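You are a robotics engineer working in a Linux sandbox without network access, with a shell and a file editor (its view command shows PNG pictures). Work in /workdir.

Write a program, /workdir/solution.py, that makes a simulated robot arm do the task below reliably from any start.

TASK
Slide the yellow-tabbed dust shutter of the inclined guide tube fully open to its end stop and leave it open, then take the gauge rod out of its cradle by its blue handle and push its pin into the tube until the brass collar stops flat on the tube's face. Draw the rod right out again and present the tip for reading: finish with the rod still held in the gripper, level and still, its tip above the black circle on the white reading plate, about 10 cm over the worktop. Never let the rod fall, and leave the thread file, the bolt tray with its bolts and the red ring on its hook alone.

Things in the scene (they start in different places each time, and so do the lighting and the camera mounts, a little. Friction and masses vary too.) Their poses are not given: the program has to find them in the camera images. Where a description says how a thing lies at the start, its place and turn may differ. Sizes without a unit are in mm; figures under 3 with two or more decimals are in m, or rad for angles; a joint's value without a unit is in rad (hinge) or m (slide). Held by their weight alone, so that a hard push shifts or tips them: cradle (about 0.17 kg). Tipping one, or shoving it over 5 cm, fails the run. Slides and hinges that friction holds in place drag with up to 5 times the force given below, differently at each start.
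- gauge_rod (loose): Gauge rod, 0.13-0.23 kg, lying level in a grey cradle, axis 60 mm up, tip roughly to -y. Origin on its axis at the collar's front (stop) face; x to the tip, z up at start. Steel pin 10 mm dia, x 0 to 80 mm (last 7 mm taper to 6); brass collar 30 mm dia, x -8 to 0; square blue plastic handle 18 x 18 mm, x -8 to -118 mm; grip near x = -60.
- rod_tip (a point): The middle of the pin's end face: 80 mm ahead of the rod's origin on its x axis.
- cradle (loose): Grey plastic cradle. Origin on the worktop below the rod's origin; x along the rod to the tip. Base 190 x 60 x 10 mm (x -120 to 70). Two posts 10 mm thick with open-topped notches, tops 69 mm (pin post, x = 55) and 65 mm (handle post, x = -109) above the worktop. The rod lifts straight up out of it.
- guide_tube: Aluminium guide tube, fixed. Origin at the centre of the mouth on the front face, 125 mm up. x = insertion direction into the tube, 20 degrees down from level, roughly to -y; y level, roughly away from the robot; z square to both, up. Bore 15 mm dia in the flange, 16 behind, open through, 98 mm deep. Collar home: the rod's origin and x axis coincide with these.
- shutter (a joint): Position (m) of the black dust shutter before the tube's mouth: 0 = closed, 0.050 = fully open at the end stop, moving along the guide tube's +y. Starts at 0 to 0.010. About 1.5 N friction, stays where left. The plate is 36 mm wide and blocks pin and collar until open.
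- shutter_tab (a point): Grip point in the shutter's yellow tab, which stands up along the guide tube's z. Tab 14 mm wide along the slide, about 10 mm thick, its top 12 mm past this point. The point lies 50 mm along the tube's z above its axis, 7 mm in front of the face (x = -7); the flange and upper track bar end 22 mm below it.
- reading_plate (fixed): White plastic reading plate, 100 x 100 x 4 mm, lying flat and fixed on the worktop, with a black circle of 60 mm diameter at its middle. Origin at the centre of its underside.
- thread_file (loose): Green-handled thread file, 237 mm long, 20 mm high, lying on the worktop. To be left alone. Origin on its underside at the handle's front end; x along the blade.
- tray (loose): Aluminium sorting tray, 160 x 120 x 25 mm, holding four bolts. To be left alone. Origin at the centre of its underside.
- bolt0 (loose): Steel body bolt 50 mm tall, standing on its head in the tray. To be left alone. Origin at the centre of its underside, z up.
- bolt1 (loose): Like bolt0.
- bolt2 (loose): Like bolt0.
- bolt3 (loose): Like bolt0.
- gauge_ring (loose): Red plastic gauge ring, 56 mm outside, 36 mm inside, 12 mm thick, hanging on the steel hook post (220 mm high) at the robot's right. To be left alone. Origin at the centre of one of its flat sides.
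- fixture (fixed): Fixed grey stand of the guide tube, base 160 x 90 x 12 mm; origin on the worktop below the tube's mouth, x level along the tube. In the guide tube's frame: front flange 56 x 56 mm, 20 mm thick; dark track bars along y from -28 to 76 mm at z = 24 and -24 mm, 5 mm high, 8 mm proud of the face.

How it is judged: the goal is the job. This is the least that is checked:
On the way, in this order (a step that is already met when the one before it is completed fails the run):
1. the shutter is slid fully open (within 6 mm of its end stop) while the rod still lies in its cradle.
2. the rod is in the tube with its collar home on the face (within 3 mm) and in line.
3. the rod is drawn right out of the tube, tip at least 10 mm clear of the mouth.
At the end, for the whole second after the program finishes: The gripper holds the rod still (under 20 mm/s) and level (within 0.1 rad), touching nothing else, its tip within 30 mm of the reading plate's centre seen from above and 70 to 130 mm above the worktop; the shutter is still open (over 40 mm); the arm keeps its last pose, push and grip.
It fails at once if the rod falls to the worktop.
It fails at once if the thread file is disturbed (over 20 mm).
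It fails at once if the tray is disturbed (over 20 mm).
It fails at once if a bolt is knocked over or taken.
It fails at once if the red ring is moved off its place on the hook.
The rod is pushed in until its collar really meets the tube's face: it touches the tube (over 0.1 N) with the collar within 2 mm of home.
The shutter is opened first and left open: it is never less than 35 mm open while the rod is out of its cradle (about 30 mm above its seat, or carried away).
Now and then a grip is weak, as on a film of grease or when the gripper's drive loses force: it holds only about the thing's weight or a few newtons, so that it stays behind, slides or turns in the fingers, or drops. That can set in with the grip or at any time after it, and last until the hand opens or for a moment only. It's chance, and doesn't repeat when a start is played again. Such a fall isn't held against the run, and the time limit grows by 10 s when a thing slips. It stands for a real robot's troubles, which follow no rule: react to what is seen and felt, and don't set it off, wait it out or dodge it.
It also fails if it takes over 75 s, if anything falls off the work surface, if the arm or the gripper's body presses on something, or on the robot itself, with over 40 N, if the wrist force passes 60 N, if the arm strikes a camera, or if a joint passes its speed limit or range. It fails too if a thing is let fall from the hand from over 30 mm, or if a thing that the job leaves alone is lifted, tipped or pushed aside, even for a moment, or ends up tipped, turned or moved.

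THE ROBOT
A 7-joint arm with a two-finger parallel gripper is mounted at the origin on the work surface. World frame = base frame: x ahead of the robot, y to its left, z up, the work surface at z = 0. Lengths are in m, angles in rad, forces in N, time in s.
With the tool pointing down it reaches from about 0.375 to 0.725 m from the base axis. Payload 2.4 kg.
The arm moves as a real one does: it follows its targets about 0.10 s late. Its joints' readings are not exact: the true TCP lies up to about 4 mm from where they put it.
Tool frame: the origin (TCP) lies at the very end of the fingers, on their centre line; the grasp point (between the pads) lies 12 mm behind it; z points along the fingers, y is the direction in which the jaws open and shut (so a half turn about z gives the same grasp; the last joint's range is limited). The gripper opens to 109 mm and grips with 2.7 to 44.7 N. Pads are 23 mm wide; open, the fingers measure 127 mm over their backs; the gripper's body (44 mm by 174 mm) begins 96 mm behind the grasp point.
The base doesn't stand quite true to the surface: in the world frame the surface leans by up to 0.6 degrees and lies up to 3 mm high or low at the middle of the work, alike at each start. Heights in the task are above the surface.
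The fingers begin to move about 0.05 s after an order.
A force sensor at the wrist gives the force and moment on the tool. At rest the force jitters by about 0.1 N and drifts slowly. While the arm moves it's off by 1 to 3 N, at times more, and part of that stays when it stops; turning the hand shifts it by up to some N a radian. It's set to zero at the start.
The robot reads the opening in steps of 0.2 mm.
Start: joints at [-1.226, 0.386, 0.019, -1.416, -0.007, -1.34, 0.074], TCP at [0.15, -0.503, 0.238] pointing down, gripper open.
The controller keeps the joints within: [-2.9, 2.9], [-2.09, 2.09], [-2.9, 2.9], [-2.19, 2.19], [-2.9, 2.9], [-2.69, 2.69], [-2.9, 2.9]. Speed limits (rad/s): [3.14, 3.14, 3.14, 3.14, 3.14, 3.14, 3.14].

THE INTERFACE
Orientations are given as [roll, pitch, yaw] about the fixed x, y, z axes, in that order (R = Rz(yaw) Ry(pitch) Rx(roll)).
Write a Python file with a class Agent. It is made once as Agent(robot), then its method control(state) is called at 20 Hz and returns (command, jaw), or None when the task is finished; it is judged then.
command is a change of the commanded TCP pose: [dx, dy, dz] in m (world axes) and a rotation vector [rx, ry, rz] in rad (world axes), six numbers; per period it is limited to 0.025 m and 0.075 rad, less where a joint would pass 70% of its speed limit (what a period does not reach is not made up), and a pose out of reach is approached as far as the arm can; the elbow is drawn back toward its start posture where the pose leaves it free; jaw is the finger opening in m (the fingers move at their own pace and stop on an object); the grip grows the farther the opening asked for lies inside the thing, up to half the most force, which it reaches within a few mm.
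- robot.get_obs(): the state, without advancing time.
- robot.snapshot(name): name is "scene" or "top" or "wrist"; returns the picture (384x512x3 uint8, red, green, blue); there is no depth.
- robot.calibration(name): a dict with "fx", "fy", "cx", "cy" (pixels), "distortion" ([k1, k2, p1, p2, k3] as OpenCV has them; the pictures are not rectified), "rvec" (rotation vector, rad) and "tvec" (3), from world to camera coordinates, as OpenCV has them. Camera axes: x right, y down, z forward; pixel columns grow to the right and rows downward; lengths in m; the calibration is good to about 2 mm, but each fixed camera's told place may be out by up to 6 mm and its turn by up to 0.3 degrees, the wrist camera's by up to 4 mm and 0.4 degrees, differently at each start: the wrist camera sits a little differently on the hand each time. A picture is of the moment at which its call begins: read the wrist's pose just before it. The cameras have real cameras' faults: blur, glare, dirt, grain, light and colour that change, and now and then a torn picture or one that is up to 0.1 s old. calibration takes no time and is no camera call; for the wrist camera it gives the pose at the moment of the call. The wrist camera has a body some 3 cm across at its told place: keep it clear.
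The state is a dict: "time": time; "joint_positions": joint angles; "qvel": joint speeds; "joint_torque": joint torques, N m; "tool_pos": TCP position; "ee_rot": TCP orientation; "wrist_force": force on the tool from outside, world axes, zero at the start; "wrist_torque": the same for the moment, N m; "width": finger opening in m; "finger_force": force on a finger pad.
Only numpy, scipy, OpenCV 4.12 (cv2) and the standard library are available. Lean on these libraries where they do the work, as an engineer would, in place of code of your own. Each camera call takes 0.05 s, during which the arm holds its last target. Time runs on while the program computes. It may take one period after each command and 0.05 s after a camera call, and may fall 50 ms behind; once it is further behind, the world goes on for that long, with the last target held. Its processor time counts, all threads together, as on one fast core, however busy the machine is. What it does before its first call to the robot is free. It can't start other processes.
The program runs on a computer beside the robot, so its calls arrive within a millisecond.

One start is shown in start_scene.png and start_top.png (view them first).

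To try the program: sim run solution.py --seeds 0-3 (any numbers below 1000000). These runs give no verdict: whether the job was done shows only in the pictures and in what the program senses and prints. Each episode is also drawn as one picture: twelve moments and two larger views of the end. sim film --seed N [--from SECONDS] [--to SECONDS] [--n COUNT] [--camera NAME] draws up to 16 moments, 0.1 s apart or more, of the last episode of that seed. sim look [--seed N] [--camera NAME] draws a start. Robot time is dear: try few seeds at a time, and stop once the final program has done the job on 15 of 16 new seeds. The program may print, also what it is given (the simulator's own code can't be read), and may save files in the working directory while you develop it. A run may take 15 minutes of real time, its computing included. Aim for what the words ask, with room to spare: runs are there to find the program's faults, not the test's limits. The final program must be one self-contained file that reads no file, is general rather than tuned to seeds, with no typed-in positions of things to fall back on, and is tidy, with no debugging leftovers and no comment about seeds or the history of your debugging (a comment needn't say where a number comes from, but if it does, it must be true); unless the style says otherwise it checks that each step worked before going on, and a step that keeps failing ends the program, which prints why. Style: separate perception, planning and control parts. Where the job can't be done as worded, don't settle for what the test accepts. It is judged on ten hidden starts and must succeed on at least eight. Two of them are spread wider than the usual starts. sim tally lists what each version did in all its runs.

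View /workdir/start_scene.png

View /workdir/start_top.png

```bash
cd /workdir; ls -la; sim --help; sim run --help; sim look --help; sim film --help; nproc; python3 -c "import sys,scipy,numpy;print(sys.version,scipy.__version__,numpy.__version__)"
```

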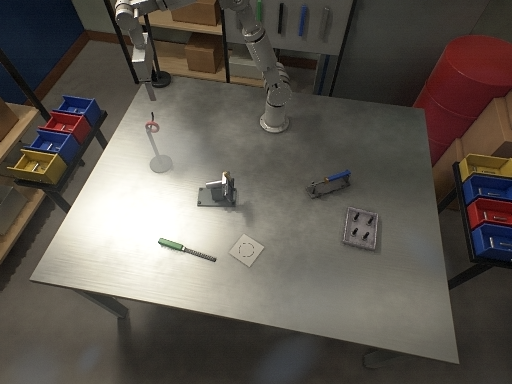

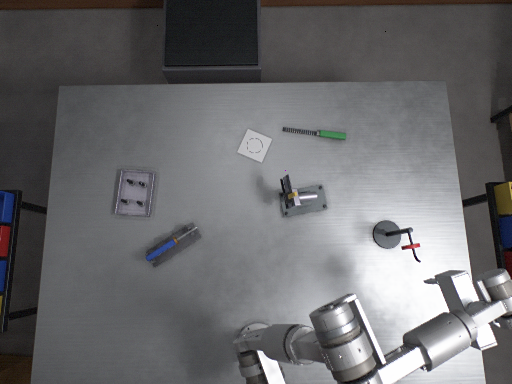

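```text
total 560
drwxr-xr-x  3 agent agent   4096 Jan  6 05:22 .
drwxr-xr-x 23 root  root    4096 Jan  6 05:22 ..
drwxr-xr-x  2 agent agent   4096 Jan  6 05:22 pics
-rw-r--r--  1 agent agent 266765 Jan  1  1970 start_scene.png
-rw-r--r--  1 agent agent 289430 Jan  1  1970 start_top.png
usage: sim [-h] {run,look,film,tally} ...

positional arguments:
  {run,look,film,tally}

options:
  -h, --help            show this help message and exit
usage: sim run [-h] [--seeds SEEDS] [--film] program

positional arguments:
  program

options:
  -h, --help     show this help message and exit
  --seeds SEEDS
  --film
usage: sim look [-h] [--seed SEED] [--camera CAMERA]

options:
  -h, --help       show this help message and exit
  --seed SEED
  --camera CAMERA
usage: sim film [-h] [--seed SEED] [--from START] [--to STOP] [--n N]
                [--camera CAMERA]

options:
  -h, --help       show this help message and exit
  --seed SEED
  --from START
  --to STOP
  --n N
  --camera CAMERA
4
3.13.15 (main, Aug  5 2026, 12:25:43) [GCC 15.3.0] 1.16.1 2.3.5
```

```bash
cd /workdir; ls pics; for s in 0 1 2 3; do sim look --seed $s; done; sim look --seed 0 --camera wrist; ls pics; sim tally
```

```text
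picture: /workdir/pics/look_1.png
picture: /workdir/pics/look_2.png
picture: /workdir/pics/look_3.png
picture: /workdir/pics/look_4.png
picture: /workdir/pics/look_5.png
look_1.png
look_2.png
look_3.png
look_4.png
look_5.png
no runs yet
```

```bash
cd /workdir; python3 -c "
import cv2,numpy as np
ims=[cv2.imread(f'pics/look_{i}.png') for i in range(1,6)]
print([i.shape for i in ims])
cv2.imwrite('m.png',np.vstack([np.hstack(ims[:2]),np.hstack(ims[2:4])]))"
```

View /workdir/m.png

View /workdir/pics/look_5.png

```text
[(384, 512, 3), (384, 512, 3), (384, 512, 3), (384, 512, 3), (384, 512, 3)]
```

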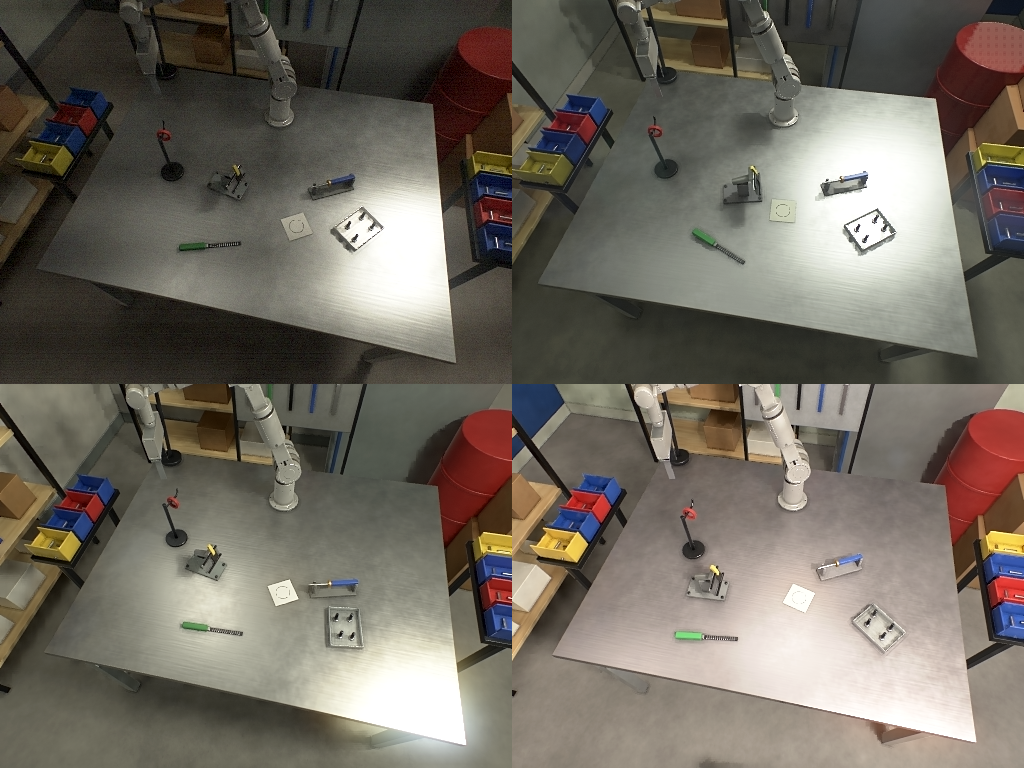

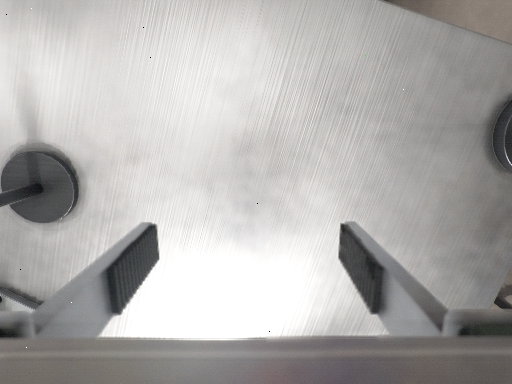

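```bash
cd /workdir; mkdir -p d; cat > probe.py <<'E'
import numpy as np, cv2, pickle, time
from scipy.spatial.transform import Rotation as R
np.set_printoptions(precision=4,suppress=True)
class Agent:
    def __init__(s,robot):
        s.r=robot
    def control(s,st):
        print(st)
        out={}
        for n in ('scene','top','wrist'):
            c=s.r.calibration(n); print(n,c)
            Rc=R.from_rotvec(c['rvec']).as_matrix(); p=-Rc.T@np.array(c['tvec']); print(' pos',p, '\n',Rc.T)
            out[n]=(c,[s.r.snapshot(n) for _ in range(3)])
        Rt=R.from_euler('xyz',st['ee_rot']).as_matrix()
        print(Rt); print('cam in tool',Rt.T@(p-st['tool_pos']),'\n',Rt.T@Rc.T)
        pickle.dump(out,open(f'd/start_{time.time():.2f}.pkl','wb'))
        return None
E
sim run probe.py --seeds 0-1; ls d pics; for s in 4 5 6 7 8 9 10 11 12; do sim look --seed $s --camera top; done
```

```text
seed 0: ran (1.75 s)
  peaks (forces smoothed over 0.04 s; joint_speed as a share of its limit): {'wrist_N': 0.06, 'joint_speed': 0.0}
  printed:
    {'time': 0.0, 'joint_positions': array([-1.2237,  0.3857,  0.0219, -1.4193, -0.0048, -1.3381,  0.0762]), 'qvel': array([-0.002 , -0.0014, -0.0019, -0.0005,  0.0016,  0.0039, -0.0004]), 'joint_torque': array([ -0.1764, -24.1046,  -1.0889,   8.4683,  -0.3662,  -0.0715,
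             0.0282]), 'tool_pos': array([ 0.1531, -0.5016,  0.2372]), 'ee_rot': array([-3.1381,  0.0016, -1.2785]), 'wrist_force': array([0., 0., 0.]), 'wrist_torque': array([-0.0016, -0.001 , -0.0024]), 'finger_force': 0.0, 'width': 0.108942}
    scene {'fx': 317.84000000000003, 'fy': 317.84000000000003, 'cx': 258.06, 'cy': 197.66, 'distortion': array([0.0292, 0.    , 0.    , 0.    , 0.    ]), 'rvec': array([ 1.7303,  2.1332, -0.5749]), 'tvec': array([ 0.0973, -0.3973,  1.5863])}
     pos [1.1417 0.1344 1.1671] 
     [[-0.2051  0.8439 -0.4958]
     [ 0.9787  0.1792 -0.0999]
     [ 0.0046 -0.5057 -0.8627]]
    top {'fx': 391.672, 'fy': 391.672, 'cx': 253.02800000000002, 'cy': 173.652, 'distortion': array([0., 0., 0., 0., 0.]), 'rvec': array([ 2.0792, -2.1277,  0.2374]), 'tvec': array([0.0093, 0.5695, 1.2754])}
     pos [0.2725 0.001  1.37  ] 
     [[-0.0229 -0.9748  0.2218]
     [-0.9997  0.0226 -0.0036]
     [-0.0015 -0.2218 -0.9751]]
    wrist {'fx': 313.552, 'fy': 313.15200000000004, 'cx': 258.572, 'cy': 194.172, 'distortion': array([-0.053 ,  0.0597, -0.    ,  0.0013, -0.0202]), 'rvec': array([-0.4488,  3.0569,  0.3613]), 'tvec': array([-0.003 ,  0.4793,  0.5411])}
     pos [ 0.1658 -0.5684  0.4147] 
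     [[-0.9579 -0.2799 -0.0638]
     [-0.2871  0.9314  0.2238]
     [-0.0032  0.2327 -0.9725]]
    [[ 0.2881 -0.9576  0.0029]
     [-0.9576 -0.2881  0.0026]
     [-0.0016 -0.0035 -1.    ]]
    cam in tool [ 0.0674  0.0065 -0.1776] 
     [[-0.0011 -0.9729 -0.2311]
     [ 1.     -0.0011 -0.    ]
     [-0.0003 -0.2311  0.9729]]
seed 1: ran (1.75 s)
  peaks (forces smoothed over 0.04 s; joint_speed as a share of its limit): {'wrist_N': 0.06, 'joint_speed': 0.0}
  printed:
    {'time': 0.0, 'joint_positions': array([-1.2237,  0.3857,  0.0219, -1.4193, -0.0048, -1.338 ,  0.0762]), 'qvel': array([-0.0016, -0.0005,  0.0026,  0.0016,  0.0019,  0.0021,  0.0003]), 'joint_torque': array([ -0.1723, -24.074 ,  -1.0741,   8.5048,  -0.3389,  -0.0598,
             0.0277]), 'tool_pos': array([ 0.1531, -0.5016,  0.2372]), 'ee_rot': array([-3.1381,  0.0016, -1.2785]), 'wrist_force': array([0., 0., 0.]), 'wrist_torque': array([ 0.0024, -0.0055,  0.0016]), 'finger_force': 0.0, 'width': 0.108942}
    scene {'fx': 317.84000000000003, 'fy': 317.84000000000003, 'cx': 258.06, 'cy': 197.66, 'distortion': array([0.0292, 0.    , 0.    , 0.    , 0.    ]), 'rvec': array([ 1.7722,  2.0783, -0.5703]), 'tvec': array([ 0.0627, -0.405 ,  1.5586])}
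     pos [1.1447 0.1129 1.1288] 
     [[-0.1567  0.8469 -0.5081]
     [ 0.9876  0.1368 -0.0766]
     [ 0.0046 -0.5138 -0.8579]]
    top {'fx': 391.672, 'fy': 391.672, 'cx': 253.02800000000002, 'cy': 173.652, 'distortion': array([0., 0., 0., 0., 0.]), 'rvec': array([ 2.0567, -2.1369,  0.2378]), 'tvec': array([0.0336, 0.5652, 1.2959])}
     pos [0.2549 0.0116 1.391 ] 
     [[-0.0372 -0.9728  0.2285]
     [-0.9993  0.0383  0.0003]
     [-0.0091 -0.2283 -0.9735]]
    wrist {'fx': 313.552, 'fy': 313.15200000000004, 'cx': 258.572, 'cy': 194.172, 'distortion': array([-0.053 ,  0.0597, -0.    ,  0.0013, -0.0202]), 'rvec': array([-0.4488,  3.0569,  0.3613]), 'tvec': array([-0.003 ,  0.4793,  0.5411])}
     pos [ 0.1658 -0.5684  0.4147] 
     [[-0.9579 -0.2799 -0.0638]
     [-0.2871  0.9314  0.2238]
     [-0.0032  0.2327 -0.9725]]
    [[ 0.2882 -0.9576  0.0029]
     [-0.9576 -0.2881  0.0026]
     [-0.0016 -0.0035 -1.    ]]
    cam in tool [ 0.0674  0.0065 -0.1776] 
     [[-0.0011 -0.9729 -0.2311]
     [ 1.     -0.0011 -0.    ]
     [-0.0003 -0.2311  0.9729]]
2 run
d:
start_1799213017.38.pkl
start_1799213017.47.pkl

pics:
look_1.png
look_2.png
look_3.png
look_4.png
look_5.png
picture: /workdir/pics/look_6.png
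picture: /workdir/pics/look_7.png
picture: /workdir/pics/look_8.png
picture: /workdir/pics/look_9.png
picture: /workdir/pics/look_10.png
picture: /workdir/pics/look_11.png
picture: /workdir/pics/look_12.png
picture: /workdir/pics/look_13.png
picture: /workdir/pics/look_14.png
```

```bash
cd /workdir; python3 -c "
import cv2,numpy as np
ims=[cv2.imread(f'pics/look_{i}.png') for i in range(6,15)]
cv2.imwrite('m.png',np.vstack([np.hstack(ims[i:i+3]) for i in (0,3,6)]))"
```

View /workdir/m.png

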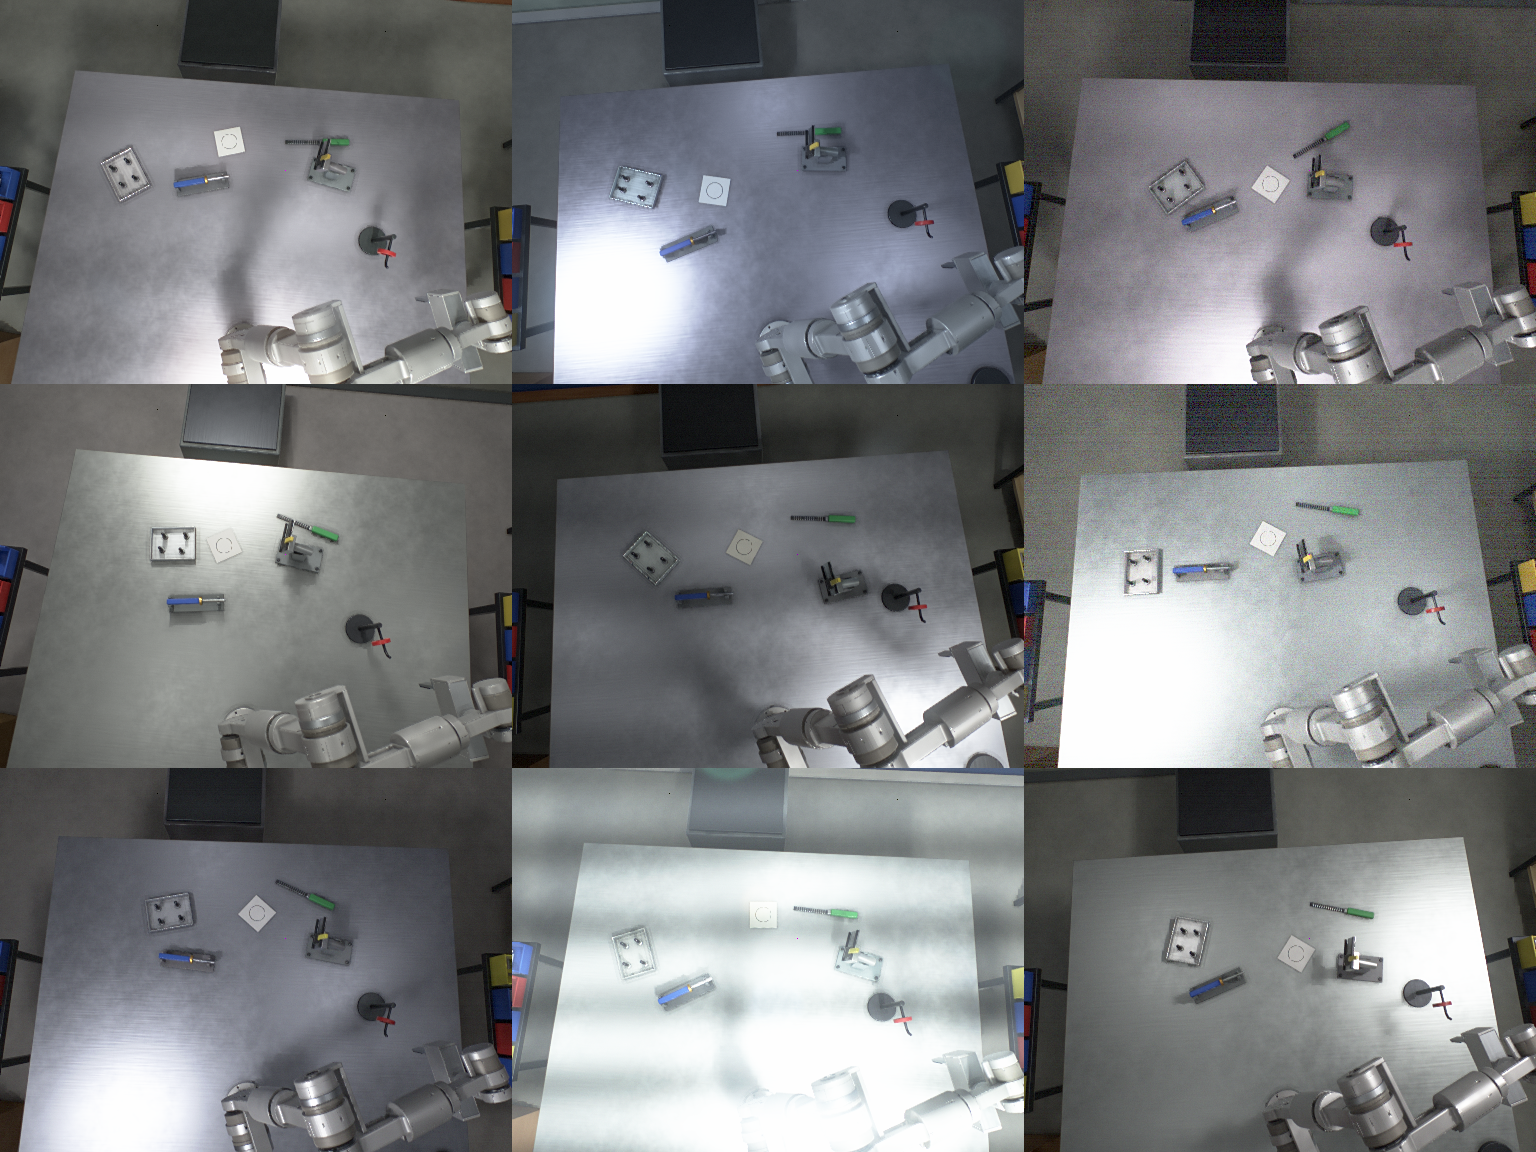

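```bash
cd /workdir; cat > probe2.py <<'E'
import numpy as np, cv2, pickle, time
from scipy.spatial.transform import Rotation as R
np.set_printoptions(precision=4,suppress=True,linewidth=160)
def ray(c,uv,z):
    K=np.array([[c['fx'],0,c['cx']],[0,c['fy'],c['cy']],[0,0,1]])
    n=cv2.undistortPoints(np.array([[uv]],float),K,np.array(c['distortion']))[0,0]
    Rc=R.from_rotvec(c['rvec']).as_matrix(); p=-Rc.T@c['tvec']; d=Rc.T@[*n,1]
    return p+d*(z-p[2])/d[2]
def proj(c,P):
    K=np.array([[c['fx'],0,c['cx']],[0,c['fy'],c['cy']],[0,0,1]])
    return cv2.projectPoints(np.array(P,float),c['rvec'],c['tvec'],K,c['distortion'])[0][:,0]
def tool(yaw,tilt=0):
    return R.from_euler('z',yaw)*R.from_euler('y',-tilt)*R.from_euler('x',np.pi)
class Agent:
    def __init__(s,robot):
        s.r=robot; s.g=s.run(); s.jaw=.109; s.out=[]
    def control(s,st):
        s.st=st
        return next(s.g,None)
    def move(s,p,q,v=.3):
        p0=s.st['tool_pos']; q0=R.from_euler('xyz',s.st['ee_rot'])
        d=np.r_[p-p0,(q*q0.inv()).as_rotvec()]
        n=int(max(np.linalg.norm(d[:3])/v,np.linalg.norm(d[3:])/.9,.25)*1.57*20)+1
        u=np.diff(.5-.5*np.cos(np.linspace(0,np.pi,n+1)))
        for k in u: yield d*k,s.jaw
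        for i in range(8):
            yield np.zeros(6),s.jaw
            if i in(1,3,5,7): print('  ',i,(s.st['tool_pos']-p)*1e3,(R.from_euler('xyz',s.st['ee_rot'])*q.inv()).magnitude().round(4),s.st['wrist_force'])
        print(s.st['time'],p,s.st['joint_positions'])
    def snap(s,n,tag):
        st=s.r.get_obs(); c=s.r.calibration(n); im=s.r.snapshot(n); s.out.append((tag,n,st,c,im)); return c,im
    def run(s):
        for i in range(3):
            s.snap('scene','s');s.snap('wrist','w')
            c,im=s.snap('top','t')
        f=cv2.GaussianBlur(im.astype(np.float32),(0,0),1.2); r,g,b=f.transpose(2,0,1)
        m=np.zeros(im.shape[:2],np.uint8); cv2.fillPoly(m,[proj(c,[[.25,-.45,.1],[.8,-.45,.1],[.8,.5,.1],[.25,.5,.1]]).astype(np.int32)],1)
        y=(np.minimum(r,g)-b)*m; v,u=np.unravel_index(y.argmax(),y.shape); 
        y[:,:230]=0; v,u=np.unravel_index(y.argmax(),y.shape); tab=ray(c,(u,v),.18)
        y=cv2.GaussianBlur((b-np.maximum(r,g)),(0,0),4)*m; v,u=np.unravel_index(y.argmax(),y.shape); h=ray(c,(u,v),.065)
        print(tab,h)
        yield from s.move(s.st['tool_pos']+[0.02,0,.07],tool(-1.28))
        for i,(d,yaw,t) in enumerate([([0,.06,.1],-1.57,0),([0,.03,.03],-1.57,0),([0,.12,.0],-1.57,.17),([0,.14,-.03],-1.57,.6),([0,.1,0.0],-2.3,.5),([-.03,.05,0.04],-.8,.3)]):
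            if i==1: s.jaw=.04
            if i==3: s.jaw=.109
            yield from s.move(tab+d,tool(yaw,t))
            s.snap('wrist',f'f{i}')
        for i,(d,yaw,t) in enumerate([([0,0,.16],-1.57,0),([0,.03,.06],-1.57,.52),([0,0,.06],-1.57,0)]):
            yield from s.move(h+d,tool(yaw,t))
            s.snap('wrist',f'r{i}')
        pickle.dump(s.out,open(f'd/p2_{time.time():.2f}.pkl','wb'))
E
sim run probe2.py --seeds 1-1; cat > show.py <<'E'
import pickle,sys,glob,cv2,numpy as np
o=pickle.load(open(sorted(glob.glob('d/p2_*'))[-1],'rb'))
ims=[x[4][...,::-1] for x in o if x[0][0] in 'fr']
cv2.imwrite('m.png',np.vstack([np.hstack(ims[i:i+3]) for i in (0,3,6)]))
E
python3 show.py
```

View /workdir/m.png

```text
seed 1: stopped at 0.95 s: the program stopped with an error, or used up its computing time (0.95 s)
  peaks (forces smoothed over 0.04 s; joint_speed as a share of its limit): {'wrist_N': 1.78, 'joint_speed': 0.22}
  printed:
    Traceback (most recent call last):
      File "/workdir/probe2.py", line 19, in control
        return next(s.g,None)
      File "/workdir/probe2.py", line 42, in run
        yield from s.move(s.st['tool_pos']+[0.02,0,.07],tool(-1.28))
      File "/workdir/probe2.py", line 28, in move
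        if i in(1,3,5,7): print('  ',i,(s.st['tool_pos']-p)*1e3,(R.from_euler('xyz',s.st['ee_rot'])*q.inv()).magnitude().round(4),s.st['wrist_force'])
                                                                ^^^^^^^^^^^^^^^^^^^^^^^^^^^^^^^^^^^^^^^^^^^^^^^^^^^^^^^^^^^^^^
    AttributeError: 'float' object has no attribute 'round'
    [ 0.4524 -0.0441  0.18  ] [0.3382 0.3653 0.065 ]
seed 1 drawn, picture: /workdir/pics/film_3_1.png
1 run
Traceback (most recent call last):
  File "/workdir/show.py", line 2, in <module>
    o=pickle.load(open(sorted(glob.glob('d/p2_*'))[-1],'rb'))
                       ~~~~~~~~~~~~~~~~~~~~~~~~~~~^^^^
IndexError: list index out of range
```

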